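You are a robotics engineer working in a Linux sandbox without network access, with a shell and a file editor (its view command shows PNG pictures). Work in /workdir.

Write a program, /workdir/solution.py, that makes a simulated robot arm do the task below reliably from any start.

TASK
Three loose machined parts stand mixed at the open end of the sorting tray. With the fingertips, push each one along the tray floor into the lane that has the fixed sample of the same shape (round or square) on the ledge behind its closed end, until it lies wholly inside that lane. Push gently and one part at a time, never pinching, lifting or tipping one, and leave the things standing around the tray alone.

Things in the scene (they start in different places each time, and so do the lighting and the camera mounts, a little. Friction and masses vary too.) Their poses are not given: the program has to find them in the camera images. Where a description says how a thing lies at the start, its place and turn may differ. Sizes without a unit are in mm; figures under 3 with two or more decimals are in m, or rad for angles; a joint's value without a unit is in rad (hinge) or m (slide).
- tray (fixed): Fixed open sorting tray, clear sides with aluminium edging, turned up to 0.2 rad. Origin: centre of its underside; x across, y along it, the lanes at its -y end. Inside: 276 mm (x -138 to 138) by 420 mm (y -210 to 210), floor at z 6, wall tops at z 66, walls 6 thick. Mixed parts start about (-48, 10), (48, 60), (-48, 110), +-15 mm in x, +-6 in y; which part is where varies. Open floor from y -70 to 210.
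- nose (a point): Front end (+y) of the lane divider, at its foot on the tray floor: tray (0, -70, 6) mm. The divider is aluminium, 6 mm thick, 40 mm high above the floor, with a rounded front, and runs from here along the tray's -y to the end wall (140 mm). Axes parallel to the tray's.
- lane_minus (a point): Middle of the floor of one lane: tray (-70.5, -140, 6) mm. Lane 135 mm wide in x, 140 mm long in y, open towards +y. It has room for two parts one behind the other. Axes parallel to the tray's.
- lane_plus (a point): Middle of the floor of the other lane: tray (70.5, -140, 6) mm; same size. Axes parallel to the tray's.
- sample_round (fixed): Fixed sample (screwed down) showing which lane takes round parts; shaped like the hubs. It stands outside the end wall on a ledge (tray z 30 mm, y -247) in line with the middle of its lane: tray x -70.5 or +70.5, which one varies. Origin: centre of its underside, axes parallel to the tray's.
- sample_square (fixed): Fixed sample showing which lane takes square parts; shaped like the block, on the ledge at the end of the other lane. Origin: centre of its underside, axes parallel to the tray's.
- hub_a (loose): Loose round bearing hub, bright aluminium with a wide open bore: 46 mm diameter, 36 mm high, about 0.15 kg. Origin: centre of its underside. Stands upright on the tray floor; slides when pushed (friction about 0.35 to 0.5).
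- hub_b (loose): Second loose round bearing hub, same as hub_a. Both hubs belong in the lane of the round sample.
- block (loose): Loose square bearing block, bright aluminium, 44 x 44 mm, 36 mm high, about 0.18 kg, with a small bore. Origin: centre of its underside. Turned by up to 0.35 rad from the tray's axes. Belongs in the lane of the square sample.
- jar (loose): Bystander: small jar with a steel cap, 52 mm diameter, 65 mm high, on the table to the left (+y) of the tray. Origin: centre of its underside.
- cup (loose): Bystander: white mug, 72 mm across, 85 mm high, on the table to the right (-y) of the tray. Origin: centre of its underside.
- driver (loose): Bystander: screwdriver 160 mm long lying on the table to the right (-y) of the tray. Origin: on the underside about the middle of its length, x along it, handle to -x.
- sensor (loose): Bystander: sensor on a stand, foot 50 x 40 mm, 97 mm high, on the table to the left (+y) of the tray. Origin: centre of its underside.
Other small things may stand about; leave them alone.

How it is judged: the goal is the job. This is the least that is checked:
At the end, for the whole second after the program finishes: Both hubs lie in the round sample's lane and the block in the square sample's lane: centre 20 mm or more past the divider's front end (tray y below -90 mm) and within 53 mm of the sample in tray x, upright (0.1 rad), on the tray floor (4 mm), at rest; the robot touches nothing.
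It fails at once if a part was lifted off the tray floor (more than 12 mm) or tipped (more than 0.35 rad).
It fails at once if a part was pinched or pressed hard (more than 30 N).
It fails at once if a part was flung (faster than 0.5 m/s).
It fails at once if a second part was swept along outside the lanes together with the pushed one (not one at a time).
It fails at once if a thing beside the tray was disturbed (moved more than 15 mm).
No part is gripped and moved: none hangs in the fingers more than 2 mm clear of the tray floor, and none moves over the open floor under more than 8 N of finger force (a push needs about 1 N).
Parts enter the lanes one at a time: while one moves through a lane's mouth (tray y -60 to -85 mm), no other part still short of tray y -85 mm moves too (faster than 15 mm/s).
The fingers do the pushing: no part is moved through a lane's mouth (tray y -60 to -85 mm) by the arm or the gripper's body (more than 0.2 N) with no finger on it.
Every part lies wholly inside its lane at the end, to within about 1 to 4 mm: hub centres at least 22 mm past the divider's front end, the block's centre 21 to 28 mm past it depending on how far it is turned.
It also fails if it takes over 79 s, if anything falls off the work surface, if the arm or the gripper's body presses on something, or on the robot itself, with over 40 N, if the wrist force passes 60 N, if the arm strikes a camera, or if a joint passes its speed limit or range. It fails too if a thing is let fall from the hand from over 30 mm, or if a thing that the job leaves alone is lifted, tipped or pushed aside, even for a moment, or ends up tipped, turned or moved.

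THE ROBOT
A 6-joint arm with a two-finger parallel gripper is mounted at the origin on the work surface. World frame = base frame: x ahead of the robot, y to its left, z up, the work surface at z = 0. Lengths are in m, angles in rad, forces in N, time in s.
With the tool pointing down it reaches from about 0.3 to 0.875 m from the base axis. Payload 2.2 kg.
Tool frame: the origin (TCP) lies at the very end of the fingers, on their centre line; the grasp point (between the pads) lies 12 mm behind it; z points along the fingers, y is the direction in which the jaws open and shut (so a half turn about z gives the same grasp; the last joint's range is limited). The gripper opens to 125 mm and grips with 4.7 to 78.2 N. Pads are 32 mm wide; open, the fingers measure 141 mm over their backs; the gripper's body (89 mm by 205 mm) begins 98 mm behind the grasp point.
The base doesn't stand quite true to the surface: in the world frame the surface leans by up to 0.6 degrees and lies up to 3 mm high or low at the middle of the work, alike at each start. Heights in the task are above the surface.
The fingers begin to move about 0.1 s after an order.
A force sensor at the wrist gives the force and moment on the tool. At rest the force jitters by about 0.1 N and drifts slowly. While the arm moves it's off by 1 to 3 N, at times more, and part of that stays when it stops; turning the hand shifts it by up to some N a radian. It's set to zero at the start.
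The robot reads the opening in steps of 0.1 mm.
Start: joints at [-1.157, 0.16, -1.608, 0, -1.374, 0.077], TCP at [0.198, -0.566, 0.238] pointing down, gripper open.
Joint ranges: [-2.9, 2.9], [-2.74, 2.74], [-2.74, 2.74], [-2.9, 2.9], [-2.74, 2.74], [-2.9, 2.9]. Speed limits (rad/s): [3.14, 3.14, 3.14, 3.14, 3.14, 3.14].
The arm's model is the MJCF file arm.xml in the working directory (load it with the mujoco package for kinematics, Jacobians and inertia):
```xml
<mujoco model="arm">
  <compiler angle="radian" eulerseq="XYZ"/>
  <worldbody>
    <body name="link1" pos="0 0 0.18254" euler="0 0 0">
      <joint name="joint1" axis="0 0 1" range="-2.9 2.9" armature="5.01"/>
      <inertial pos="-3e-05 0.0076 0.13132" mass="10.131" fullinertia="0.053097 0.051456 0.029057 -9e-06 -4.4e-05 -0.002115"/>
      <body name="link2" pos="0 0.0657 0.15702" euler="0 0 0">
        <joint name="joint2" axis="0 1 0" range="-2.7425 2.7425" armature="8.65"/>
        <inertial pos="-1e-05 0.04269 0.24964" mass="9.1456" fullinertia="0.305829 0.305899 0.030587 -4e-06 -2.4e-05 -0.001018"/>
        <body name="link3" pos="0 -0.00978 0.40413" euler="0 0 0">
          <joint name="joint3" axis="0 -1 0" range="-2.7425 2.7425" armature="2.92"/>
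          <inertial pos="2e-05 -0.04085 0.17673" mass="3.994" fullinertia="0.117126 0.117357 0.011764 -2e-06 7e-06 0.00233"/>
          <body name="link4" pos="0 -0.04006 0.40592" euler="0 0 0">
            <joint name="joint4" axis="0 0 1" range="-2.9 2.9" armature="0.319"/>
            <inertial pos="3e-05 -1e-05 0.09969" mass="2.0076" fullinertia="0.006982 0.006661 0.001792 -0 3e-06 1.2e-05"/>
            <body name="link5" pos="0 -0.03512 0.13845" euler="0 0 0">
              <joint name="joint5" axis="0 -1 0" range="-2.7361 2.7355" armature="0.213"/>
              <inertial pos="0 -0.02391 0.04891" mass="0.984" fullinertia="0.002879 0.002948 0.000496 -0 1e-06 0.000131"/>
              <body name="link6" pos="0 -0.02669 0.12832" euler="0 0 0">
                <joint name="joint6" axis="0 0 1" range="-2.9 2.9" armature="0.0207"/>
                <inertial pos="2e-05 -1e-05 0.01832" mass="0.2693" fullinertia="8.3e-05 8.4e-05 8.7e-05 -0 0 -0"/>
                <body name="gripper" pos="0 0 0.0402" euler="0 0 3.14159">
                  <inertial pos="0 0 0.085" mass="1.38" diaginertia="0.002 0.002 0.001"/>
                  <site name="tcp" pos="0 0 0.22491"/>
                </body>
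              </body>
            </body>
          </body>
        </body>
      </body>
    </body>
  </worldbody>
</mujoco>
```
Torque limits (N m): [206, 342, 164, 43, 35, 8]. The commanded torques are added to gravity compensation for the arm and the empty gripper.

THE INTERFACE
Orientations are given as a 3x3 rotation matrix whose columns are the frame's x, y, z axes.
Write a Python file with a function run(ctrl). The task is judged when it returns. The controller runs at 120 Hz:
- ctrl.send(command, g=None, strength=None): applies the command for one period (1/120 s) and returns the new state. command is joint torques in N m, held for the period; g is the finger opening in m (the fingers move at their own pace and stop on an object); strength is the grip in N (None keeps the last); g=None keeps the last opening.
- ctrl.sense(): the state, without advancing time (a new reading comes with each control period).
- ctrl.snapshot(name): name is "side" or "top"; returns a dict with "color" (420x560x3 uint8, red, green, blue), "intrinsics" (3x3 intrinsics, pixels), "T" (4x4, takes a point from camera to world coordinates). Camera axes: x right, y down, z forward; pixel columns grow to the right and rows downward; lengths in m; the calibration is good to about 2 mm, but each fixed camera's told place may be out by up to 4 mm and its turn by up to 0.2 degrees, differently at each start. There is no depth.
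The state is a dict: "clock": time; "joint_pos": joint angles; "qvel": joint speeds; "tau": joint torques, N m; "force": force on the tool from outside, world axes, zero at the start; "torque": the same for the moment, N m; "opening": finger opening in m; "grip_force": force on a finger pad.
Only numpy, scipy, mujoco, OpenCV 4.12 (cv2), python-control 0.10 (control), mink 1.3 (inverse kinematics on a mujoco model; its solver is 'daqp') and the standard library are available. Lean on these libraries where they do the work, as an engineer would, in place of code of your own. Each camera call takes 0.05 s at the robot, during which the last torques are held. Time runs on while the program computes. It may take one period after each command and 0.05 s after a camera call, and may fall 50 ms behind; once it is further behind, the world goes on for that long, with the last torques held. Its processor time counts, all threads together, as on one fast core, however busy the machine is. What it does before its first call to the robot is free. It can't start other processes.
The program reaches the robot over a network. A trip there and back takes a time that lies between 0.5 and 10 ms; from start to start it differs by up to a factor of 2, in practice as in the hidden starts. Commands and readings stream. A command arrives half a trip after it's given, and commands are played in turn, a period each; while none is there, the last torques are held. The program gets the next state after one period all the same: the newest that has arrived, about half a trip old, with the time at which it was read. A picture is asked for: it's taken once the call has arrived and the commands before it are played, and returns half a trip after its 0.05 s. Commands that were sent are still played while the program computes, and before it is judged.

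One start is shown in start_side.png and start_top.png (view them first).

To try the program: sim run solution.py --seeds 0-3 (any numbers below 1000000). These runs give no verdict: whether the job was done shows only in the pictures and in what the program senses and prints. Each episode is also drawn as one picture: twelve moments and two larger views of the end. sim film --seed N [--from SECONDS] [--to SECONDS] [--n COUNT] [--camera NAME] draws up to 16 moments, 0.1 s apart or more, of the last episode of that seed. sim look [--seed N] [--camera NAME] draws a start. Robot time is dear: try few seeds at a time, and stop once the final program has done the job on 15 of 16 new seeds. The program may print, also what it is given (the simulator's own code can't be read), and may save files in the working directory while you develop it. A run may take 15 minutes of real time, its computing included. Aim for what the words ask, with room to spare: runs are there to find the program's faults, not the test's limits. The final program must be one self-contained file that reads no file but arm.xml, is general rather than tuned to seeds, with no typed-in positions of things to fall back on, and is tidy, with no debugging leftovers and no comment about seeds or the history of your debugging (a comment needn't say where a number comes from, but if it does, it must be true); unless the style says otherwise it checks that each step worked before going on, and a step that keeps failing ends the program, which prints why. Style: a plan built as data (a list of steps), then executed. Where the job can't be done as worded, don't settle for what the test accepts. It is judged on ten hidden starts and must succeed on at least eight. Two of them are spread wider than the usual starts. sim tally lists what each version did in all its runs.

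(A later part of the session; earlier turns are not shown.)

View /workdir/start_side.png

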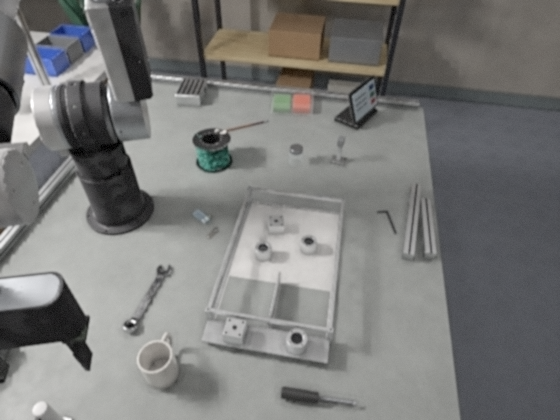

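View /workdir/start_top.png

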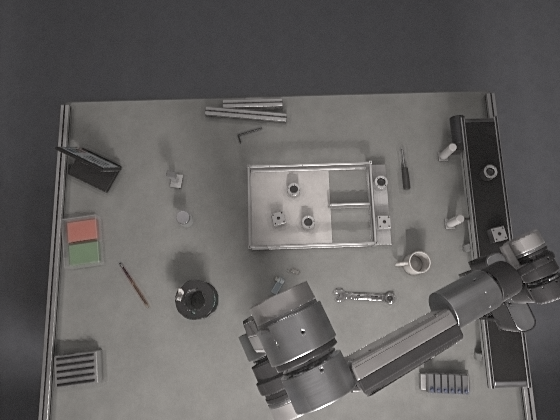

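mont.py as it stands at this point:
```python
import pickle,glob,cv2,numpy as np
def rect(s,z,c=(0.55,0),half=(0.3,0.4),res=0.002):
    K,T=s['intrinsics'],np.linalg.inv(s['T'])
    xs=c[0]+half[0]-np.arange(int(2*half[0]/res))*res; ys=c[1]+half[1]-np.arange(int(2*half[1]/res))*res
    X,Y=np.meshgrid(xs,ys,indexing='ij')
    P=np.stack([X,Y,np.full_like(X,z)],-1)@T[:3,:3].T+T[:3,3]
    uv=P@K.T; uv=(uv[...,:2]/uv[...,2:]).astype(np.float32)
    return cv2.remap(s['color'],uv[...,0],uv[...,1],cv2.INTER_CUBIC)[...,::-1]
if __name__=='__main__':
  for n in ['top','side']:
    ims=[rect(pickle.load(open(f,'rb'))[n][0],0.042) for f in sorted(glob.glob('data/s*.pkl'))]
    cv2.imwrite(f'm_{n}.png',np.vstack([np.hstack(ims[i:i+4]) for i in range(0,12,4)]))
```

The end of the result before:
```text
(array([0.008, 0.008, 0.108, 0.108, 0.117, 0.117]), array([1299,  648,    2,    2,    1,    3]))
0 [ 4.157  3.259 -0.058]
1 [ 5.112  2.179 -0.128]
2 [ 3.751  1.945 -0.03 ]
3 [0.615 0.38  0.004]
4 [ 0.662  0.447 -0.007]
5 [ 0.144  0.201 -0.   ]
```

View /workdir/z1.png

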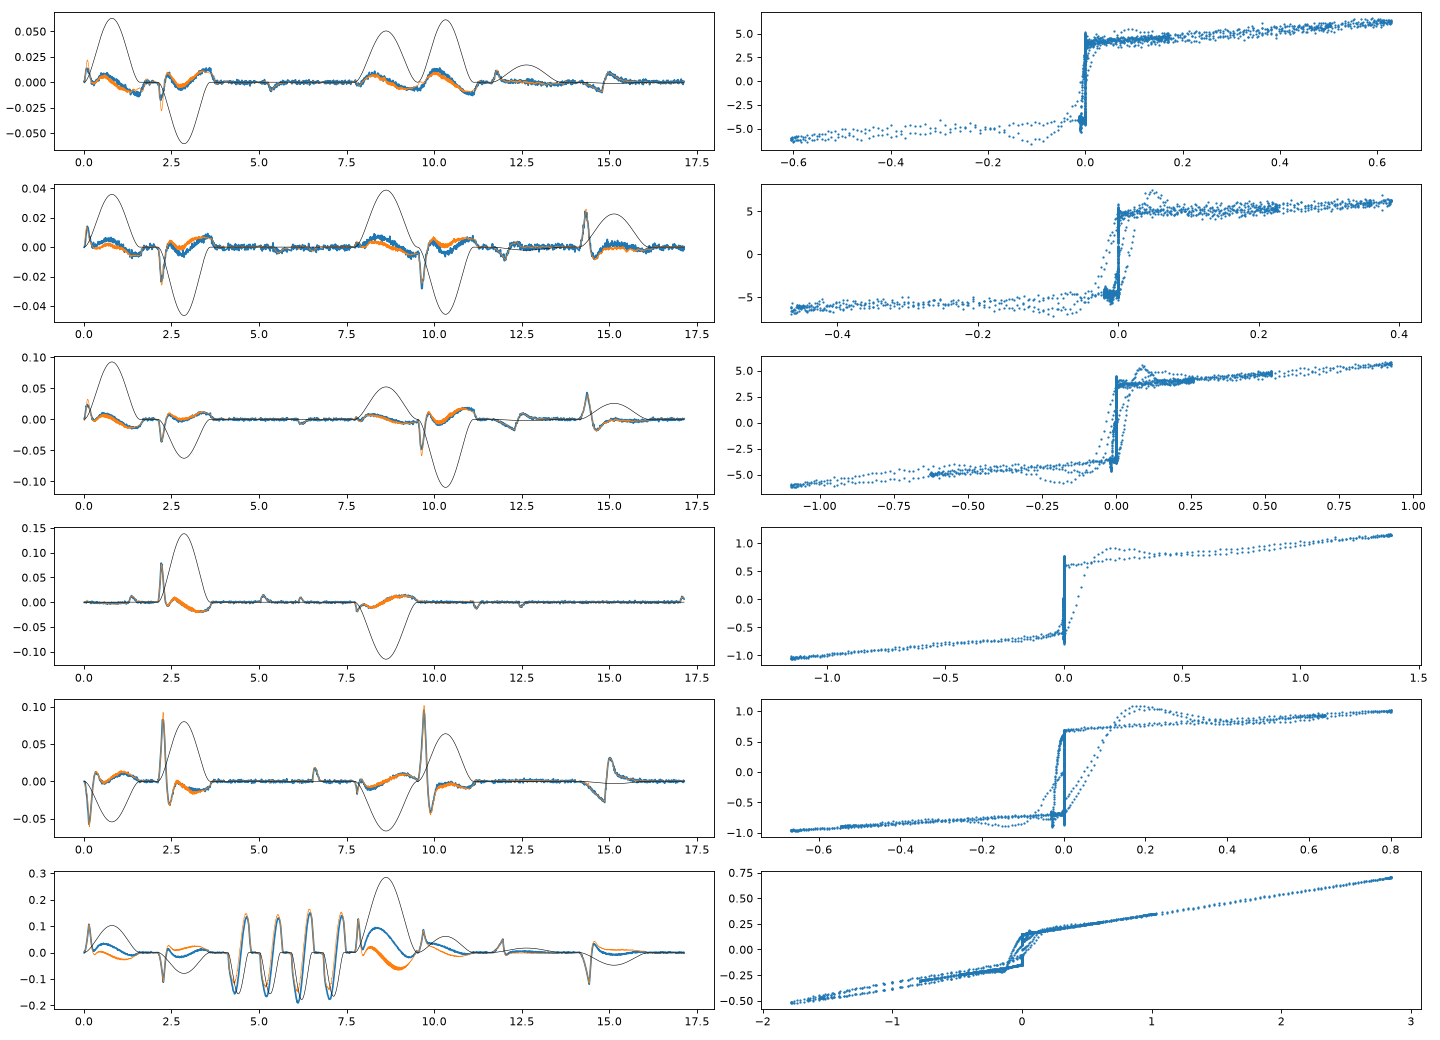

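```bash
cd /workdir; cat > a4.py <<'E'
from mont import *
ims=[]
L=[(0,(232,128),(195,176)),(1,(83,222),(99,169)),(3,(187,212),(161,163)),(7,(105,108),(74,163)),(9,(128,205),(145,148)),(10,(149,123),(136,73))]
for i,b,h in L:
    S=pickle.load(open(f'data/s{i:02d}.pkl','rb'))['top'];s=dict(S[0]);s['color']=np.mean([x['color'] for x in S],0).astype(np.uint8)
    ims.append(np.vstack([rect(s,0.042,(0.85-p[1]*.002,0.4-p[0]*.002),(0.04,0.04),0.0003125) for p in (b,h)]))
cv2.imwrite('z1.png',np.hstack(ims))
E
python a4.py
```

View /workdir/z1.png

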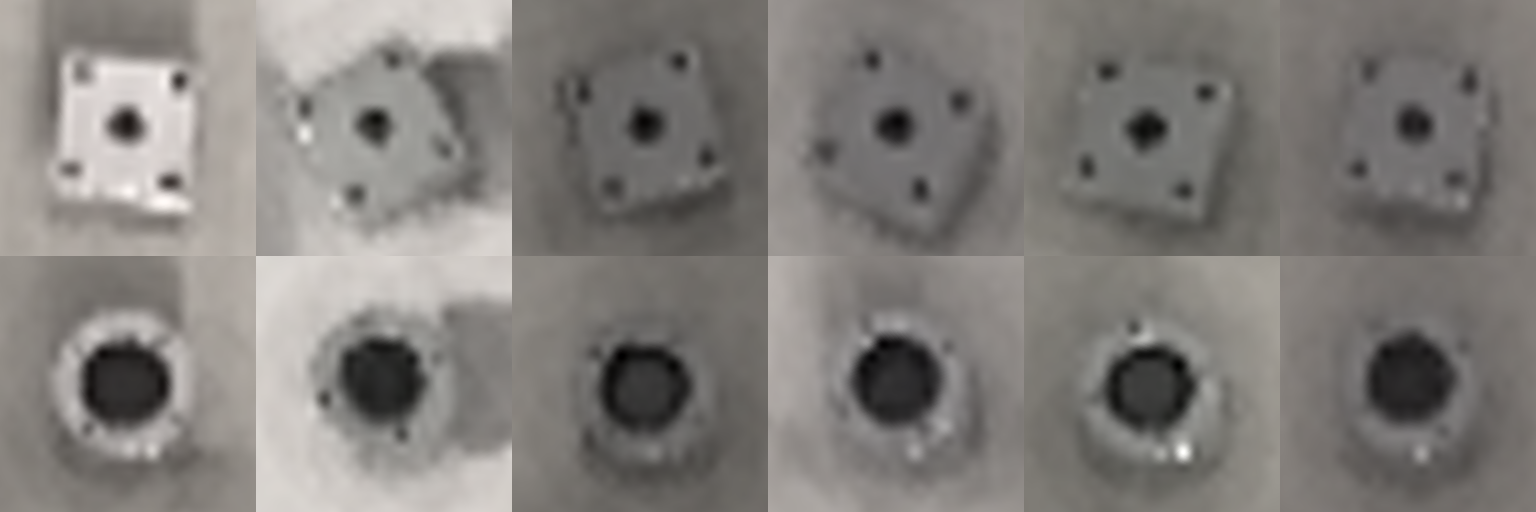

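```bash
cd /workdir; cat > solution.py <<'E'
"""Sort two hubs and a block into the lanes of a tray by pushing them with the fingertips.

The top camera finds the samples (and so the tray) and the parts by their bores. Two light
touches on the tray's walls cancel the camera's mounting error. The fingers, held a little apart,
push with their two narrow edges: this two-point contact centres a hub and squares the block, so
a part follows gentle curves. The job is planned as a list of steps and each step is checked.

Lengths are in m and angles in rad. Plane points are complex numbers x + iy, in the tray's frame
unless called world; a heading is the direction of pushing.
"""
import itertools
from collections import Counter
from dataclasses import dataclass, replace

import cv2
import mink
import mujoco
import numpy as np
from scipy import ndimage
from scipy.spatial.transform import Rotation

# Tray and parts
HALF_WIDTH, HALF_LENGTH, FLOOR_Z = 0.138, 0.210, 0.006
NOSE_Y, DIVIDER_HALF, LANE_X = -0.070, 0.003, 0.0705
SAMPLE_Y, LEDGE_Z, MAX_TRAY_TURN = -0.247, 0.030, 0.5
PART_HEIGHT, HUB_RADIUS, BLOCK_HALF = 0.036, 0.023, 0.022
HUB_BORE_RADIUS, BLOCK_BORE_RADIUS, BOLT_OFFSET = 0.014, 0.0055, 0.0155
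PARTS_EXPECTED = {"hub": 2, "block": 1}

# The two fingers as a pusher
OPENING, FINGER_THICKNESS, FINGER_HALF_WIDTH = 0.024, 0.008, 0.016
LEAN = 0.035                # the tips lead, so that they meet a part low down
STANDOFF = {"hub": FINGER_HALF_WIDTH + np.sqrt(HUB_RADIUS**2 - (OPENING / 2)**2),
            "block": FINGER_HALF_WIDTH + BLOCK_HALF}    # TCP to the centre of the pushed part
LANDING_GAP = 0.007         # between the fingers and the part when they go down or up
PUSH_Z, HOVER_Z, TRAVEL_Z = FLOOR_Z + 0.012, 0.060, 0.200
PUSH_SPEED, CREEP_SPEED, LOWER_SPEED, AIR_SPEED = 0.06, 0.02, 0.05, 0.25
PUSH_FORCE_LIMIT, TOUCH_FORCE = 6.5, 4.0
TOUCH_RANGE = 0.018         # how far a wall may be from where the camera puts it

# Planning
INTO_LANE = -np.pi / 2
GOAL_Y = {"back": -0.174, "front": -0.116, "alone": -0.130}
LANE_MARGIN, LANE_X_TOLERANCE = 0.008, 0.040
TURN_RADII = (0.06, 0.10)
SEATING_RUN = 0.006         # straight start of a push, in which the part settles on the fingers
AMPLE_CLEARANCE, GOOD_CLEARANCE, LEAST_CLEARANCE = 0.022, 0.008, 0.004
PLACE_TOLERANCE, TURN_TOLERANCE = 0.003, 0.08
MAX_ATTEMPTS = 3

# Vision
MAP_X, MAP_Y, MAP_PIXEL = (0.28, 0.95), (-0.60, 0.50), 0.002    # world area searched
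MIN_BORE_CONTRAST, MIN_BOLT_CONTRAST = 0.25, 0.07               # in log brightness
FRAMES_PER_LOOK = 3

# Joint servo
DT = 1 / 120
KP = np.array([1500, 2000, 900, 180, 140, 15.0])
KD = np.array([160, 220, 85, 10, 7.5, 0.7])
KI = 3 * KP
DRY_FRICTION = np.array([3.9, 4.5, 3.5, 0.6, 0.65, 0.14])
VISCOUS_FRICTION = np.array([3.2, 2.2, 1.9, 0.38, 0.45, 0.2])
SWING_SPEED = np.array([1.4, 1.2, 1.4, 1.5, 1.5, 2.1])


class StepFailed(Exception):
    """A step did not do what it should; the message says why."""


def unit(angle):
    return np.exp(1j * angle)


@dataclass(frozen=True)
class Part:
    kind: str
    pos: complex
    turn: float = 0.0


@dataclass(frozen=True)
class Tray:
    origin: complex         # world
    turn: float
    round_side: int         # sign of x in the round sample's lane

    def to_world(self, point):
        return self.origin + point * unit(self.turn)

    def from_world(self, point):
        return (point - self.origin) * unit(-self.turn)

    def side(self, kind):
        return self.round_side if kind == "hub" else -self.round_side

    def holds(self, part):
        """Whether the part lies wholly inside its lane, with a margin."""
        return (part.pos.imag + half_extent(part.kind, part.turn) < NOSE_Y - LANE_MARGIN
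                and abs(part.pos.real - self.side(part.kind) * LANE_X) < LANE_X_TOLERANCE)


def half_extent(kind, turn):
    """Half the size of a part along either tray axis."""
    if kind == "hub":
        return HUB_RADIUS
    return BLOCK_HALF * (np.abs(np.cos(turn)) + np.abs(np.sin(turn)))


# ---------------------------------------------------------------- vision

class View:
    """A few averaged frames of the top camera, sampled at world points."""

    def __init__(self, shots):
        grey = np.mean([cv2.cvtColor(s["color"], cv2.COLOR_RGB2GRAY) for s in shots], axis=0)
        self.grey = grey.astype(np.float32)
        self.projection = shots[0]["intrinsics"] @ np.linalg.inv(shots[0]["T"])[:3]

    def brightness(self, points, z):
        """Log brightness at a 2-D array of world points at height z."""
        u, v, w = (r[0] * points.real + r[1] * points.imag + r[2] * z + r[3]
                   for r in self.projection)
        grey = cv2.remap(self.grey, (u / w).astype(np.float32), (v / w).astype(np.float32),
                         cv2.INTER_CUBIC, borderMode=cv2.BORDER_REPLICATE)
        return np.log(np.maximum(grey, 0) + 10)

    def find(self, z):
        """Everything that looks like a part with its top at height z: (contrast, world Part)."""
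        grid = np.arange(*MAP_X, MAP_PIXEL)[:, None] + 1j * np.arange(*MAP_Y, MAP_PIXEL)
        image = self.brightness(grid, z)
        found = []
        for kind, dark, bright, bore in (("hub", 0.008, 0.019, HUB_BORE_RADIUS),
                                         ("block", 0.001, 0.012, BLOCK_BORE_RADIUS)):
            # A bore: the darkest point of a ring around it is brighter than any point within it.
            contrast = (cv2.erode(image, ring_kernel(bright, bright))
                        - cv2.dilate(image, ring_kernel(0, dark)))
            peaks = contrast == ndimage.maximum_filter(contrast, int(0.03 / MAP_PIXEL))
            peaks &= contrast > MIN_BORE_CONTRAST
            for guess, score in zip(grid[peaks], contrast[peaks]):
                centre = self.bore_centre(guess, bore, z)
                turn, bolts = self.bolt_pattern(centre, z) if kind == "block" else (0.0, np.inf)
                if bolts > MIN_BOLT_CONTRAST and all(abs(p.pos - centre) > 0.02 for _, p in found):
                    found.append((score, Part(kind, centre, turn)))
        return sorted(found, key=lambda item: -item[0])

    def bore_centre(self, centre, radius, z):
        """Centroid of the dark spot near the given point."""
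        steps = np.arange(-0.02, 0.0201, 0.0005)
        patch = steps[:, None] + 1j * steps
        distance = np.abs(patch)
        for _ in range(3):
            image = self.brightness(centre + patch, z)
            dark = np.median(image[distance < 0.6 * radius])
            bright = np.percentile(image[np.abs(distance - radius - 0.005) < 0.001], 25)
            weight = np.clip(2 * (bright - image) / max(bright - dark, 0.05) - 0.5, 0, 1)
            weight *= distance < radius + 0.004
            centre += (weight * patch).sum() / max(weight.sum(), 1)
        return centre

    def bolt_pattern(self, centre, z):
        """Turn of a block, from its four bolt holes, and their contrast."""
        turns = np.linspace(-np.pi / 4, np.pi / 4, 90, endpoint=False)
        corners = BOLT_OFFSET * np.array([1 + 1j, 1 - 1j, -1 + 1j, -1 - 1j])
        holes = unit(turns)[:, None] * corners
        face = self.brightness(centre + 0.72 * holes, z)
        depth = (face - self.brightness(centre + holes, z)).mean(axis=1)
        depth = ndimage.gaussian_filter1d(depth, 2, mode="wrap")
        return turns[depth.argmax()], depth.max()


def ring_kernel(inner, outer):
    """Map pixels whose distance from the middle lies between two radii."""
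    size = int(np.ceil(outer / MAP_PIXEL))
    distance = np.hypot(*np.mgrid[-size:size + 1, -size:size + 1])
    return ((distance >= inner / MAP_PIXEL - 0.5)
            & (distance <= outer / MAP_PIXEL + 0.5)).astype(np.uint8)


def parts_in(tray, found):
    """The clearest finds inside the tray, in its frame; None if a part is missing."""
    parts = [Part(p.kind, tray.from_world(p.pos), p.turn - tray.turn) for _, p in found]
    inside = [p for p in parts if abs(p.pos.real) < HALF_WIDTH - 0.015
              and abs(p.pos.imag) < HALF_LENGTH - 0.015]
    chosen = [p for kind, count in PARTS_EXPECTED.items()
              for p in [q for q in inside if q.kind == kind][:count]]
    return tuple(chosen) if len(chosen) == sum(PARTS_EXPECTED.values()) else None


def locate_tray(view):
    """The tray and its parts, from the pair of samples that has all the parts in front of it."""
    samples = [p for _, p in view.find(LEDGE_Z + PART_HEIGHT)]
    loose = view.find(FLOOR_Z + PART_HEIGHT)
    for hub, block in itertools.permutations(samples, 2):
        if (hub.kind, block.kind) != ("hub", "block"):
            continue
        across = hub.pos - block.pos
        side = 1 if across.real > 0 else -1
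        turn = np.angle(side * across)
        if abs(abs(across) - 2 * LANE_X) < 0.006 and abs(turn) < MAX_TRAY_TURN:
            tray = Tray((hub.pos + block.pos) / 2 - 1j * SAMPLE_Y * unit(turn), turn, side)
            parts = parts_in(tray, loose)
            if parts:
                return tray, parts
    raise StepFailed("the two samples and the three parts are not all in view")


# ---------------------------------------------------------------- planning

@dataclass(frozen=True)
class Survey:
    """Find the tray and the parts."""
    name = "survey"


@dataclass(frozen=True)
class Touch:
    """Feel for the wall that should lie at `point`, moving along `heading`."""
    name: str
    point: complex
    heading: float
    stay_down: bool         # the next step starts in the same lane


@dataclass(frozen=True)
class Push:
    """Push one part along a path of (length, change of heading) segments."""
    name: str
    before: tuple           # all the parts, as the plan expects them beforehand
    index: int
    heading: float
    segments: np.ndarray
    into_lane: bool
    clearance: float
    cost: float

    def after(self):
        """All the parts, as the plan expects them afterwards."""
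        part = self.before[self.index]
        points, headings = trace(part.pos, self.heading, self.segments, 2)
        moved = Part(part.kind, points[-1], headings[-1])
        return self.before[:self.index] + (moved,) + self.before[self.index + 1:]


def chord(heading, length, bend):
    """Displacement along an arc."""
    return length * np.sinc(bend / (2 * np.pi)) * unit(heading + bend / 2)


def trace(start, heading, segments, count):
    """Points and headings along one path or a batch of them, `count` for each segment."""
    share = np.linspace(0, 1, count)
    points = [np.full(np.shape(heading) + (1,), start)]
    headings = [np.asarray(heading)[..., None]]
    for k in range(segments.shape[-2]):
        length, bend = (segments[..., k, i, None] * share for i in (0, 1))
        points.append(points[-1][..., -1:] + chord(headings[-1][..., -1:], length, bend))
        headings.append(headings[-1][..., -1:] + bend)
    return np.concatenate(points, axis=-1), np.concatenate(headings, axis=-1)


def outline_discs(part):
    """Discs (centre, radius) that stand for a part as an obstacle."""
    if part.kind == "hub":
        return [(part.pos, HUB_RADIUS)]
    corners = [part.pos + unit(part.turn) * 0.017 * (1 + 1j) * 1j**k for k in range(4)]
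    return [(part.pos, BLOCK_HALF)] + [(c, np.sqrt(2) * (BLOCK_HALF - 0.017)) for c in corners]


def box_distance(point, half_x, half_y):
    return np.hypot(np.maximum(np.abs(point.real) - half_x, 0),
                    np.maximum(np.abs(point.imag) - half_y, 0))


class Sweeps:
    """A batch of candidate paths for one part, and the room that part and fingers have on them."""

    def __init__(self, part, side, headings, segments):
        self.kind, self.headings, self.segments = part.kind, headings, segments
        self.points, angles = trace(part.pos, headings, segments, 8)
        self.unturn = unit(-angles)
        # The fingers as a box behind the part, lengthened by the landing gap at the start.
        extra = np.zeros(angles.shape[1])
        extra[0] = LANDING_GAP
        self.finger_offset = STANDOFF[part.kind] + extra / 2
        self.finger_half = (FINGER_HALF_WIDTH + 0.001 + extra / 2, OPENING / 2 + FINGER_THICKNESS)
        self.known = {}
        self.tray_room = self.room_in_tray(side, angles)

    def room_in_tray(self, side, angles):
        cos, sin = np.abs(np.cos(angles)), np.abs(np.sin(angles))
        along, across = self.finger_half
        fingers = self.points - self.finger_offset * unit(angles)
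        extent = half_extent(self.kind, angles)
        room = np.minimum.reduce([
            HALF_WIDTH - np.abs(self.points.real) - extent,
            HALF_WIDTH - np.abs(fingers.real) - along * cos - across * sin,
            HALF_LENGTH - self.points.imag - extent,
            HALF_LENGTH - fingers.imag - along * sin - across * cos,
            np.where(self.points.imag < NOSE_Y, side * self.points.real - DIVIDER_HALF - extent, 1),
            np.where(fingers.imag < NOSE_Y,
                     side * fingers.real - DIVIDER_HALF - along * cos - across * sin, 1)])
        nose = self.room_to_disc(1j * (NOSE_Y - DIVIDER_HALF), DIVIDER_HALF)
        return np.minimum(room.min(axis=1), nose)

    def room_to_disc(self, centre, radius):
        local = (centre - self.points) * self.unturn
        to_part = (np.abs(local) - HUB_RADIUS if self.kind == "hub"
                   else box_distance(local, BLOCK_HALF, BLOCK_HALF))
        to_fingers = box_distance(local + self.finger_offset, *self.finger_half)
        return np.minimum(to_part, to_fingers).min(axis=1) - radius

    def clearance(self, obstacles):
        for other in obstacles:
            if other not in self.known:
                self.known[other] = np.min([self.room_to_disc(*disc)
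                                            for disc in outline_discs(other)], axis=0)
        return np.min([self.tray_room] + [self.known[other] for other in obstacles], axis=0)

    def costs(self, clearance):
        """Short, gently curved, roomy paths are cheap."""
        length, bend = self.segments[..., 0], self.segments[..., 1]
        curving = (bend**2 / np.maximum(length, 1e-6)).sum(axis=1)
        tightness = np.maximum(AMPLE_CLEARANCE - clearance, 0) / AMPLE_CLEARANCE
        return length.sum(axis=1) + 0.004 * curving + 0.8 * tightness**2


def start_headings(part, count):
    """Directions in which a push may start: any for a hub, square to a face for the block."""
    if part.kind == "hub":
        headings = np.linspace(0, 2 * np.pi, count, endpoint=False)
    else:
        headings = part.turn + np.arange(4) * np.pi / 2
    return INTO_LANE + np.angle(unit(headings - INTO_LANE))


def lane_paths(part, side, goal_y):
    """Paths straight - arc - straight - arc - straight that end well inside the lane."""
    first = start_headings(part, 24)
    first = first[np.abs(first - INTO_LANE) < 2.3]
    middle = INTO_LANE + np.radians(np.arange(-110, 111, 10 if part.kind == "hub" else 5))
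    first, middle, radius1, radius2, lane_x = (a.ravel() for a in np.meshgrid(
        first, middle, TURN_RADII, TURN_RADII, side * (LANE_X + np.array([-0.02, 0, 0.02]))))
    bend1, bend2 = middle - first, INTO_LANE - middle
    arc1, arc2 = radius1 * np.abs(bend1), radius2 * np.abs(bend2)
    end = (part.pos + SEATING_RUN * unit(first)
           + chord(first, arc1, bend1) + chord(middle, arc2, bend2))
    oblique = np.abs(bend2) > 1e-6
    straight = np.where(oblique, np.maximum((lane_x - end.real) / np.cos(middle), 0), 0)
    end = end + straight * unit(middle)
    zero = np.zeros_like(first)
    segments = np.array([(zero + SEATING_RUN, zero), (arc1, bend1), (straight, zero),
                         (arc2, bend2), (end.imag - goal_y, zero)]).transpose(2, 0, 1)
    valid = (np.abs(end.real - side * LANE_X) < 0.028) & (end.imag > goal_y)
    return first[valid], segments[valid]


class Planner:
    """Chooses the order of the pushes and their paths."""

    def __init__(self, tray):
        self.tray = tray
        self.sweeps = {}

    def plan(self, parts):
        """One push for each unsorted part, after one that makes room where they would be tight."""
        plans = self.direct_plans(parts)
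        if not plans or min((p.clearance for p in cheapest(plans)), default=1) < GOOD_CLEARANCE:
            for shift in self.shifts(parts):
                plans += [[shift] + rest for rest in self.direct_plans(shift.after())]
        if not plans:
            raise StepFailed("there is no clear way to push the remaining parts into their lanes")
        return cheapest(plans)

    def unsorted(self, parts):
        return [i for i, part in enumerate(parts) if not self.tray.holds(part)]

    def direct_plans(self, parts):
        """A plan for each order in which the parts can go straight to their lanes."""
        todo = self.unsorted(parts)
        if not todo:
            return [[]]
        pushes = [self.lane_push(parts, index) for index in todo]
        return [[push] + rest for push in pushes if push
                for rest in self.direct_plans(push.after())]

    def lane_push(self, parts, index):
        part = parts[index]
        others = parts[:index] + parts[index + 1:]
        mates = [other for other in others if other.kind == part.kind]
        place = "alone" if not mates else "front" if self.tray.holds(mates[0]) else "back"
        if (part, place) not in self.sweeps:
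            side = self.tray.side(part.kind)
            self.sweeps[part, place] = Sweeps(part, side, *lane_paths(part, side, GOAL_Y[place]))
        sweeps = self.sweeps[part, place]
        clearance = sweeps.clearance(others)
        if not np.any(clearance > LEAST_CLEARANCE):
            return None
        end_x = sweeps.points[:, -1].real
        costs = sweeps.costs(clearance) + 1.5 * np.abs(np.abs(end_x) - LANE_X)
        best = np.where(clearance > LEAST_CLEARANCE, costs, np.inf).argmin()
        return Push(f"push a {part.kind} into its lane", parts, index, sweeps.headings[best],
                    sweeps.segments[best], True, clearance[best], costs[best])

    def shifts(self, parts):
        """Short straight pushes over the open floor."""
        for index in self.unsorted(parts):
            part = parts[index]
            headings, lengths = (a.ravel() for a in np.meshgrid(start_headings(part, 8),
                                                                (0.03, 0.06, 0.09)))
            segments = np.stack([lengths, np.zeros_like(lengths)], axis=1)[:, None]
            sweeps = Sweeps(part, self.tray.side(part.kind), headings, segments)
            clearance = sweeps.clearance(parts[:index] + parts[index + 1:])
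            costs = sweeps.costs(clearance) + 0.1
            open_floor = sweeps.points[:, -1].imag > NOSE_Y + 2 * HUB_RADIUS
            for k in np.flatnonzero((clearance > LEAST_CLEARANCE) & open_floor):
                yield Push(f"shift a {part.kind} to make room", parts, index, headings[k],
                           segments[k], False, clearance[k], costs[k])


def cheapest(plans):
    return min(plans, key=lambda plan: sum(push.cost for push in plan))


def same_layout(tray, expected, seen):
    """Whether the unsorted parts are where a plan expects them, and the sorted ones nearly so."""
    def matches(a, b):
        if tray.holds(a):
            return tray.holds(b) and abs(a.pos - b.pos) < 2 * PLACE_TOLERANCE
        turned = abs(np.angle(unit(4 * (a.turn - b.turn)))) / 4 if a.kind == "block" else 0
        return abs(a.pos - b.pos) < PLACE_TOLERANCE and turned < TURN_TOLERANCE
    return all(any(a.kind == b.kind and matches(a, b) for b in seen) for a in expected)


# ---------------------------------------------------------------- arm

def tool_pose(x, y, z, heading, flip):
    """The tool pointing down with its finger edges facing `heading`; `flip` is 0 or pi."""
    turn = Rotation.from_euler("ZYZ", [heading, np.pi - LEAN, flip])
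    return mink.SE3.from_rotation_and_translation(mink.SO3.from_matrix(turn.as_matrix()),
                                                  np.array([x, y, z]))


def timed(poses, speeds):
    """Poses (x, y, z, heading), one a period, along a polyline with a speed for each piece."""
    poses = np.asarray(poses, dtype=float)
    steps = np.diff(poses, axis=0)
    durations = np.maximum(np.linalg.norm(steps[:, :3], axis=1) / speeds, np.abs(steps[:, 3]) / 1.3)
    times = np.r_[0, np.cumsum(durations)]
    blur = 0.045 + 0.2 * np.max(speeds)
    clock = np.arange(-3 * blur, times[-1] + 3 * blur + DT, DT)
    path = np.stack([np.interp(clock, times, column) for column in poses.T], axis=1)
    return ndimage.gaussian_filter1d(path, blur / DT, axis=0, mode="nearest", truncate=3)


class Arm:
    """Torque servo with swings in joint space and force-guarded tool paths."""

    def __init__(self, ctrl):
        self.ctrl = ctrl
        self.model = mujoco.MjModel.from_xml_path("arm.xml")
        self.model.opt.gravity[:] = 0       # the robot compensates gravity itself
        self.model.opt.disableflags |= mujoco.mjtDisableBit.mjDSBL_CONSTRAINT
        self.data = mujoco.MjData(self.model)
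        self.ik = mink.Configuration(self.model)
        self.task = mink.FrameTask("tcp", "site", position_cost=1.0, orientation_cost=0.3)
        self.state = ctrl.sense()
        self.home = self.state["joint_pos"].copy()
        self.target = self.home.copy()
        self.integral = np.zeros(6)
        self.force = np.zeros(3)
        self.pose = None                    # commanded (x, y, z, heading); None when at home
        self.flip = 0.0

    def solve(self, pose, flip, seed, iterations):
        self.ik.update(seed)
        self.task.set_target(tool_pose(*pose, flip))
        for _ in range(iterations):
            step = mink.solve_ik(self.ik, [self.task], 1.0, "daqp", damping=1e-6, limits=[])
            self.ik.integrate_inplace(step * min(1, 0.3 / max(np.abs(step).max(), 1e-9)), 1.0)
        return self.ik.q

    def tcp(self):
        """Measured world position of the fingertips."""
        self.data.qpos[:] = self.state["joint_pos"]
        mujoco.mj_kinematics(self.model, self.data)
        return self.data.site("tcp").xpos.copy()

    def servo(self, previous, current, following):
        """One control period, given three successive joint targets."""
        speed = (following - previous) / (2 * DT)
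        self.data.qpos[:], self.data.qvel[:] = current, speed
        self.data.qacc[:] = (following - 2 * current + previous) / DT**2
        mujoco.mj_inverse(self.model, self.data)
        error = current - self.state["joint_pos"]
        self.integral = np.clip(self.integral + KI * error * DT, -DRY_FRICTION, DRY_FRICTION)
        friction = DRY_FRICTION * np.tanh((speed + 3 * error) / 0.008) + VISCOUS_FRICTION * speed
        torque = (self.data.qfrc_inverse + friction + self.integral
                  + KP * error + KD * (speed - self.state["qvel"]))
        self.state = self.ctrl.send(torque, g=OPENING)
        self.force += 0.2 * (self.state["force"] - self.force)
        self.target = current

    def hold(self, seconds):
        for _ in range(round(seconds / DT)):
            self.servo(self.target, self.target, self.target)

    def rest(self):
        """Leave the arm standing on its joint friction, while the program looks and thinks."""
        self.integral[:] = 0
        self.state = self.ctrl.send(np.zeros(6))

    def swing(self, goal):
        start = self.target
        duration = max(0.8, 1.875 * np.max(np.abs(goal - start) / SWING_SPEED))
        u = np.clip(np.arange(-1, duration / DT + 2) * DT / duration, 0, 1)[:, None]
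        path = start + (goal - start) * u**3 * (10 - 15 * u + 6 * u**2)
        for window in zip(path, path[1:], path[2:]):
            self.servo(*window)

    def follow(self, path, force_limit=np.inf):
        """Track tool poses; stop and return False if the force changes by more than the limit."""
        baseline = self.force.copy()
        previous = current = self.target
        for pose in path:
            following = self.solve(pose, self.flip, current, 1)
            self.servo(previous, current, following)
            self.pose = pose
            if np.linalg.norm(self.force - baseline) > force_limit:
                return False
            previous, current = current, following
        return True

    def move(self, goal, speed, force_limit=np.inf):
        return self.follow(timed([self.pose, goal], speed), force_limit)

    def move_z(self, z, speed, force_limit=np.inf):
        return self.move([*self.pose[:2], z, self.pose[3]], speed, force_limit)

    def rise(self):
        if self.pose is not None and self.pose[2] < TRAVEL_Z - 0.001:
            self.move_z(TRAVEL_Z, AIR_SPEED)

    def land(self, poses):
        """Lower the fingers at the first of the poses, with the wrist set to run through all."""
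        self.rise()
        above = [*poses[0][:2], TRAVEL_Z, poses[0][3]]
        goal = self.solve(above, 0.0, self.home, 20)
        # The last joint turns with the base and against the heading; half turns are equivalent.
        bearings = np.arctan2(poses[:, 1], poses[:, 0])
        wrist = goal[5] + bearings - bearings[0] - (poses[:, 3] - poses[0, 3])
        half_turns = round((wrist.min() + wrist.max()) / (2 * np.pi))
        goal[5] -= half_turns * np.pi
        self.flip = half_turns % 2 * np.pi
        goal = self.solve(above, self.flip, goal, 3)
        if (np.linalg.norm(self.task.compute_error(self.ik)) > 0.001
                or np.abs(wrist - half_turns * np.pi).max() > self.model.jnt_range[5, 1] - 0.1):
            raise StepFailed("the path is out of the arm's reach")
        self.swing(goal)
        self.pose = np.array(above)
        self.move_z(HOVER_Z, AIR_SPEED)
        self.hold(0.1)
        if not self.move_z(PUSH_Z, LOWER_SPEED, PUSH_FORCE_LIMIT):
            raise StepFailed("the fingers met something on the way down")
        self.hold(0.1)

    def go_home(self):
        if self.pose is not None:
            self.rise()
            self.swing(self.home)
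            self.pose = None
            self.hold(0.1)
        self.rest()


# ---------------------------------------------------------------- execution

class Job:
    """Builds the list of steps and carries it out."""

    def __init__(self, ctrl):
        self.ctrl = ctrl
        self.arm = Arm(ctrl)
        self.tray = None        # as the camera sees it
        self.parts = None
        self.offset = 0j        # where the arm finds the tray, less where the camera sees it

    def run(self):
        steps = [Survey(),
                 Touch("touch the end wall", complex(-LANE_X, -HALF_LENGTH), INTO_LANE, True),
                 Touch("touch the divider", complex(-DIVIDER_HALF, NOSE_Y - 0.045), 0.0, False)]
        actions = {Survey: self.survey, Touch: self.touch, Push: self.push}
        failures = Counter()
        while steps:
            step = steps[0]
            try:
                actions[type(step)](step)
                steps.pop(0)
                self.report(f"{step.name}: done")
            except StepFailed as reason:
                self.report(f"{step.name}: {reason}")
                failures[step.name] += 1
                if failures[step.name] >= MAX_ATTEMPTS:
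                    raise StepFailed(f"'{step.name}' keeps failing: {reason}") from None
                self.arm.go_home()
            if self.parts:
                steps = self.with_current_pushes(steps)

    def with_current_pushes(self, steps):
        """The steps, with the pushes planned afresh if they don't fit the parts as last seen."""
        pushes = [step for step in steps if isinstance(step, Push)]
        if pushes and same_layout(self.tray, pushes[0].before, self.parts):
            return steps
        others = [step for step in steps if not isinstance(step, Push)]
        return others + Planner(self.tray).plan(self.parts)

    def report(self, text):
        print(f"{self.arm.state['clock']:5.1f} s  {text}")

    def look(self):
        self.arm.go_home()
        return View([self.ctrl.snapshot("top") for _ in range(FRAMES_PER_LOOK)])

    def look_at_parts(self):
        for _ in range(MAX_ATTEMPTS):
            parts = parts_in(self.tray, self.look().find(FLOOR_Z + PART_HEIGHT))
            if parts:
                return parts
        raise SystemError

    def poses(self, points, headings):
        """World tool poses at pushing height for points and headings in the tray."""
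        world = self.tray.to_world(np.asarray(points) + self.offset)
        return np.stack(np.broadcast_arrays(world.real, world.imag, PUSH_Z,
                                            np.asarray(headings) + self.tray.turn), axis=-1)

    def survey(self, _):
        self.tray, self.parts = locate_tray(self.look())

    def touch(self, step):
        arm, forward = self.arm, unit(step.heading)
        contact = step.point - FINGER_HALF_WIDTH * forward
        start, end = self.poses([contact - TOUCH_RANGE * forward,
                                 contact + (TOUCH_RANGE + 0.006) * forward], step.heading)
        if arm.pose is None:
            arm.land(self.poses([contact - TOUCH_RANGE * forward] * 2, [step.heading, 0.0]))
        else:
            middle = self.poses(complex(-LANE_X, (NOSE_Y - HALF_LENGTH) / 2), step.heading - 0.4)
            if not arm.follow(timed([arm.pose, middle, start], 0.1), 2 * PUSH_FORCE_LIMIT):
                raise StepFailed("the fingers met something in the lane")
            arm.hold(0.1)
        baseline = arm.force.copy()
        arm.move(end, CREEP_SPEED, TOUCH_FORCE)
        arm.hold(0.15)
        pressing = -self.along(complex(*(arm.force - baseline)[:2]) * unit(-self.tray.turn), forward)
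        miss = self.along(self.tray.from_world(complex(*arm.tcp()[:2])) - contact, forward)
        arm.move(start, PUSH_SPEED)
        if pressing < TOUCH_FORCE / 2 or abs(miss) > TOUCH_RANGE:
            raise StepFailed("no wall was felt where the camera shows it")
        self.offset += (miss - self.along(self.offset, forward)) * forward

    @staticmethod
    def along(vector, direction):
        return (vector / direction).real

    def push(self, step):
        arm, part = self.arm, step.before[step.index]
        points, headings = trace(part.pos, step.heading, step.segments, 30)
        tips = points - STANDOFF[part.kind] * unit(headings)
        tips[0] -= LANDING_GAP * unit(step.heading)
        poses = self.poses(tips, headings)
        speeds = np.where(np.abs(points[1:] - part.pos) <= SEATING_RUN, CREEP_SPEED, PUSH_SPEED)
        try:
            arm.land(poses)
            completed = arm.follow(timed(poses, speeds), PUSH_FORCE_LIMIT)
            back = -LANDING_GAP * unit(arm.pose[3])
            arm.move(arm.pose + [back.real, back.imag, 0, 0], PUSH_SPEED / 2)
        finally:
            self.parts = self.look_at_parts()
        if not completed:
            raise StepFailed("the part resisted, so the push was stopped")
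        goal = step.after()[step.index].pos
        moved = min((p for p in self.parts if p.kind == part.kind), key=lambda p: abs(p.pos - goal))
        if abs(moved.pos - goal) > 0.025 or (step.into_lane and not self.tray.holds(moved)):
            raise StepFailed(f"the part ended {1000 * abs(moved.pos - goal):.0f} mm from its goal")


def run(ctrl):
    job = Job(ctrl)
    try:
        job.run()
        job.report("all parts lie in their lanes")
    except StepFailed as reason:
        job.report(f"stopped: {reason}")
    job.arm.go_home()
E
cat > tv.py <<'E'
import pickle,glob,time,numpy as np,cv2
import solution as S
ims=[]
for f in sorted(glob.glob('data/s*.pkl')):
    D=pickle.load(open(f,'rb'));t=time.process_time();v=S.View(D['top']);tray,parts=S.locate_tray(v);t1=time.process_time()
    plan=S.Planner(tray).plan(parts);t2=time.process_time()
    print(f,'%.2f %.2f'%(t1-t,t2-t1),np.round(tray.origin,3),'%.3f'%tray.turn,tray.round_side,[(p.kind,np.round(p.pos*1e3,1),round(p.turn,2)) for p in parts],[(p.index,round(p.clearance*1e3)) for p in plan])
    fs=v.find(.066);print('   ',[(p.kind[0],round(float(s),2),np.round(p.pos,2),round(float(v.bolt_pattern(p.pos,.066)[1]),2)) for s,p in fs])
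    sm=[p for s,p in fs if abs(tray.from_world(p.pos).imag+.247)<.005];print('    spacing %.1f'%(1e3*abs(sm[0].pos-sm[1].pos)),'turn diff',[round(p.turn-tray.turn,3) for p in sm if p.kind=='block'])
    g=np.arange(.17,-.17,-.001)[:,None]+1j*np.arange(.24,-.29,-.001)
    im=np.exp(v.brightness(tray.to_world(g),.066))-10;im=cv2.cvtColor(np.clip(im,0,255).astype(np.uint8),cv2.COLOR_GRAY2BGR)
    px=lambda p:(int(round((.24-p.imag)*1e3)),int(round((.17-p.real)*1e3)))
    for c in [.141+.213j,-.141+.213j,.141-.213j,-.141-.213j,.141,-.141,.213j,-.213j]:cv2.circle(im,px(complex(c)),1,(0,0,255),-1)
    for p,col in zip(plan,[(0,0,255),(0,200,0),(255,0,0),(0,255,255)]):
        pts,h=S.trace(p.before[p.index].pos,p.heading,p.segments,10)
        cv2.polylines(im,[np.array([px(q) for q in pts])],False,col)
        cv2.polylines(im,[np.array([px(pts[0]+S.unit(h[0])*(c-S.STANDOFF[p.before[p.index].kind]-.007)) for c in (.016+.02j,.016-.02j,-.016-.02j,-.016+.02j)])],True,col)
    ims.append(im)
cv2.imwrite('z1.png',np.vstack([np.hstack(ims[i:i+3]) for i in range(0,12,3)]))
E
python tv.py | sed 's/np.complex128//g;s/np.float64//g'
```

View /workdir/z1.png

```text
data/s00.pkl 0.17 0.20 (0.534-0.11j) -0.192 1 [('hub', (-58.2+112.2j), (0.19)), ('hub', (-61.4+13.2j), (0.19)), ('block', (51.1+57.6j), (0.09))] [(1, 20), (2, 23), (0, 15)]
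    [('b', 1.34, (0.42-0.34j), 0.76), ('b', 1.18, (0.59-0.06j), 0.81), ('h', 0.81, (0.49+0.01j), 0.12), ('h', 0.6, (0.47-0.08j), 0.19), ('h', 0.48, (0.56-0.37j), 0.04)]
    spacing 139.9 turn diff [(0.018)]
data/s01.pkl 0.16 0.16 (0.478+0.139j) 0.183 1 [('hub', (-37.7+7.6j), (-0.18)), ('hub', (46.2+56.3j), (-0.18)), ('block', (-52.3+109.5j), (0.34))] [(0, 25), (1, 17), (2, 35)]
    [('b', 0.98, (0.4+0.23j), 0.52), ('b', 0.95, (0.45-0.12j), 0.64), ('h', 0.6, (0.44+0.14j), -0.01), ('h', 0.58, (0.51+0.2j), -0.04), ('h', 0.32, (0.59-0.09j), 0.09)]
    spacing 140.8 turn diff [(-0.009)]
data/s02.pkl 0.15 0.20 (0.471-0.134j) -0.160 1 [('hub', (-46.7+115j), (0.16)), ('hub', (-42.2+9.5j), (0.16)), ('block', (55.1+58.6j), (-0.12))] [(1, 24), (2, 20), (0, 15)]
    [('b', 1.06, (0.36-0.37j), 0.58), ('b', 0.97, (0.53-0.08j), 0.64), ('h', 0.83, (0.5-0.39j), 0.12), ('h', 0.61, (0.44-0.01j), 0.13), ('h', 0.54, (0.43-0.12j), 0.04), ('b', 0.32, (0.55-0.07j), 0.26)]
    spacing 140.9 turn diff [(-0.032)]
data/s03.pkl 0.12 0.18 (0.472+0.012j) 0.037 1 [('hub', (-32.9+107.8j), (-0.04)), ('hub', (53.1+62.7j), (-0.04)), ('block', (-44.6+13.6j), (0.26))] [(1, 29), (0, 15), (2, 22)]
    [('b', 1.27, (0.42+0.02j), 0.66), ('b', 1.13, (0.41-0.24j), 0.55), ('h', 0.64, (0.55-0.23j), 0.08), ('h', 0.58, (0.43+0.12j), 0.13), ('h', 0.33, (0.52+0.08j), 0.03)]
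    spacing 140.7 turn diff [(-0.002)]
data/s04.pkl 0.14 0.18 (0.55+0.142j) -0.088 -1 [('hub', (48.1+61.6j), (0.09)), ('hub', (-54.6+114.2j), (0.09)), ('block', (-33.3+14.6j), (0.12))] [(2, 17), (0, 25), (1, 18)]
    [('b', 1.08, (0.6-0.11j), 0.56), ('h', 0.99, (0.6+0.2j), 0.15), ('b', 0.88, (0.51+0.16j), 0.57), ('h', 0.82, (0.46-0.1j), 0.1), ('h', 0.6, (0.5+0.26j), -0.01)]
    spacing 142.0 turn diff [(0.0)]
data/s05.pkl 0.15 0.20 (0.537+0.113j) -0.167 1 [('hub', (-32.9+111.4j), (0.17)), ('hub', (-38.2+15.5j), (0.17)), ('block', (62.9+55.6j), (-0.01))] [(1, 26), (2, 20), (0, 15)]
    [('b', 1.33, (0.6+0.16j), 0.56), ('b', 1.28, (0.43-0.12j), 0.76), ('h', 0.91, (0.52+0.22j), 0.12), ('h', 0.66, (0.5+0.13j), 0.08), ('h', 0.57, (0.57-0.14j), 0.11)]
    spacing 140.0 turn diff [(0.01)]
data/s06.pkl 0.14 0.15 (0.613+0.051j) -0.048 -1 [('hub', (-60+106.3j), (0.05)), ('hub', (-34.2+13.8j), (0.05)), ('block', (39.4+64.6j), (0.19))] [(2, 36), (1, 26), (0, 18)]
    [('b', 0.95, (0.67-0.2j), 0.58), ('b', 0.79, (0.65+0.11j), 0.61), ('h', 0.74, (0.53-0.19j), 0.14), ('h', 0.49, (0.55+0.16j), 0.07), ('h', 0.39, (0.57+0.06j), 0.06), ('b', 0.28, (0.67+0.1j), 0.29)]
    spacing 142.0 turn diff [(-0.004)]
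data/s07.pkl 0.15 0.19 (0.572+0.135j) -0.111 1 [('hub', (-59.3+110.8j), (0.11)), ('hub', (-50.3+9.4j), (0.11)), ('block', (56.3+61.7j), (-0.33))] [(1, 20), (2, 24), (0, 15)]
    [('b', 1.12, (0.63+0.19j), 0.61), ('b', 0.99, (0.47-0.1j), 0.61), ('h', 0.81, (0.61-0.12j), 0.14), ('h', 0.65, (0.52+0.25j), 0.03), ('h', 0.47, (0.52+0.15j), 0.04), ('b', 0.26, (0.62+0.21j), 0.3)]
    spacing 140.5 turn diff [(0.041)]
data/s08.pkl 0.14 0.15 (0.515+0.029j) 0.110 -1 [('hub', (-38.3+15.7j), (-0.11)), ('hub', (-40+115.8j), (-0.11)), ('block', (54.6+57.3j), (0.26))] [(2, 37), (0, 30), (1, 17)]
    [('b', 1.19, (0.61-0.21j), 0.61), ('b', 0.99, (0.56+0.09j), 0.63), ('h', 0.97, (0.47+0.04j), 0.07), ('h', 0.84, (0.47-0.22j), 0.11), ('h', 0.78, (0.46+0.14j), 0.04), ('b', 0.28, (0.28+0.01j), 0.18)]
    spacing 141.3 turn diff [(-0.005)]
data/s09.pkl 0.13 0.16 (0.511+0.044j) 0.109 -1 [('hub', (-58.5+13.5j), (-0.11)), ('hub', (48.5+61.9j), (-0.11)), ('block', (-60+108.6j), (-0.32))] [(0, 18), (1, 20), (2, 23)]
    [('b', 1.54, (0.61-0.19j), 0.82), ('b', 1.32, (0.44+0.14j), 0.71), ('h', 0.73, (0.47-0.21j), 0.08), ('h', 0.69, (0.45+0.05j), 0.15), ('h', 0.46, (0.55+0.11j), 0.07), ('b', 0.33, (0.45+0.16j), 0.32)]
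    spacing 141.6 turn diff [(-0.004)]
data/s10.pkl 0.13 0.15 (0.643+0.081j) -0.145 1 [('hub', (55.1+55.3j), (0.14)), ('hub', (-38+107.2j), (0.14)), ('block', (-40.2+13.3j), (0.02))] [(0, 35), (1, 15), (2, 28)]
    [('b', 1.19, (0.54-0.15j), 0.6), ('h', 0.84, (0.68-0.17j), 0.16), ('b', 0.79, (0.6+0.1j), 0.49), ('h', 0.65, (0.7+0.13j), 0.02), ('h', 0.28, (0.61+0.19j), 0.02)]
    spacing 140.5 turn diff [(-0.03)]
data/s11.pkl 0.12 0.12 (0.637+0.02j) -0.193 -1 [('hub', (-56.8+5.2j), (0.19)), ('hub', (45.7+64j), (0.19)), ('block', (-58.5+110.5j), (-0.07))] [(0, 21), (2, 25), (1, 15)]
    [('b', 1.18, (0.66-0.24j), 0.62), ('b', 0.86, (0.59+0.14j), 0.5), ('h', 0.68, (0.52-0.21j), 0.11), ('h', 0.61, (0.58+0.04j), 0.06), ('h', 0.3, (0.69+0.07j), 0.12), ('b', 0.29, (0.8+0.07j), 0.33)]
    spacing 141.9 turn diff [(0.001)]
```

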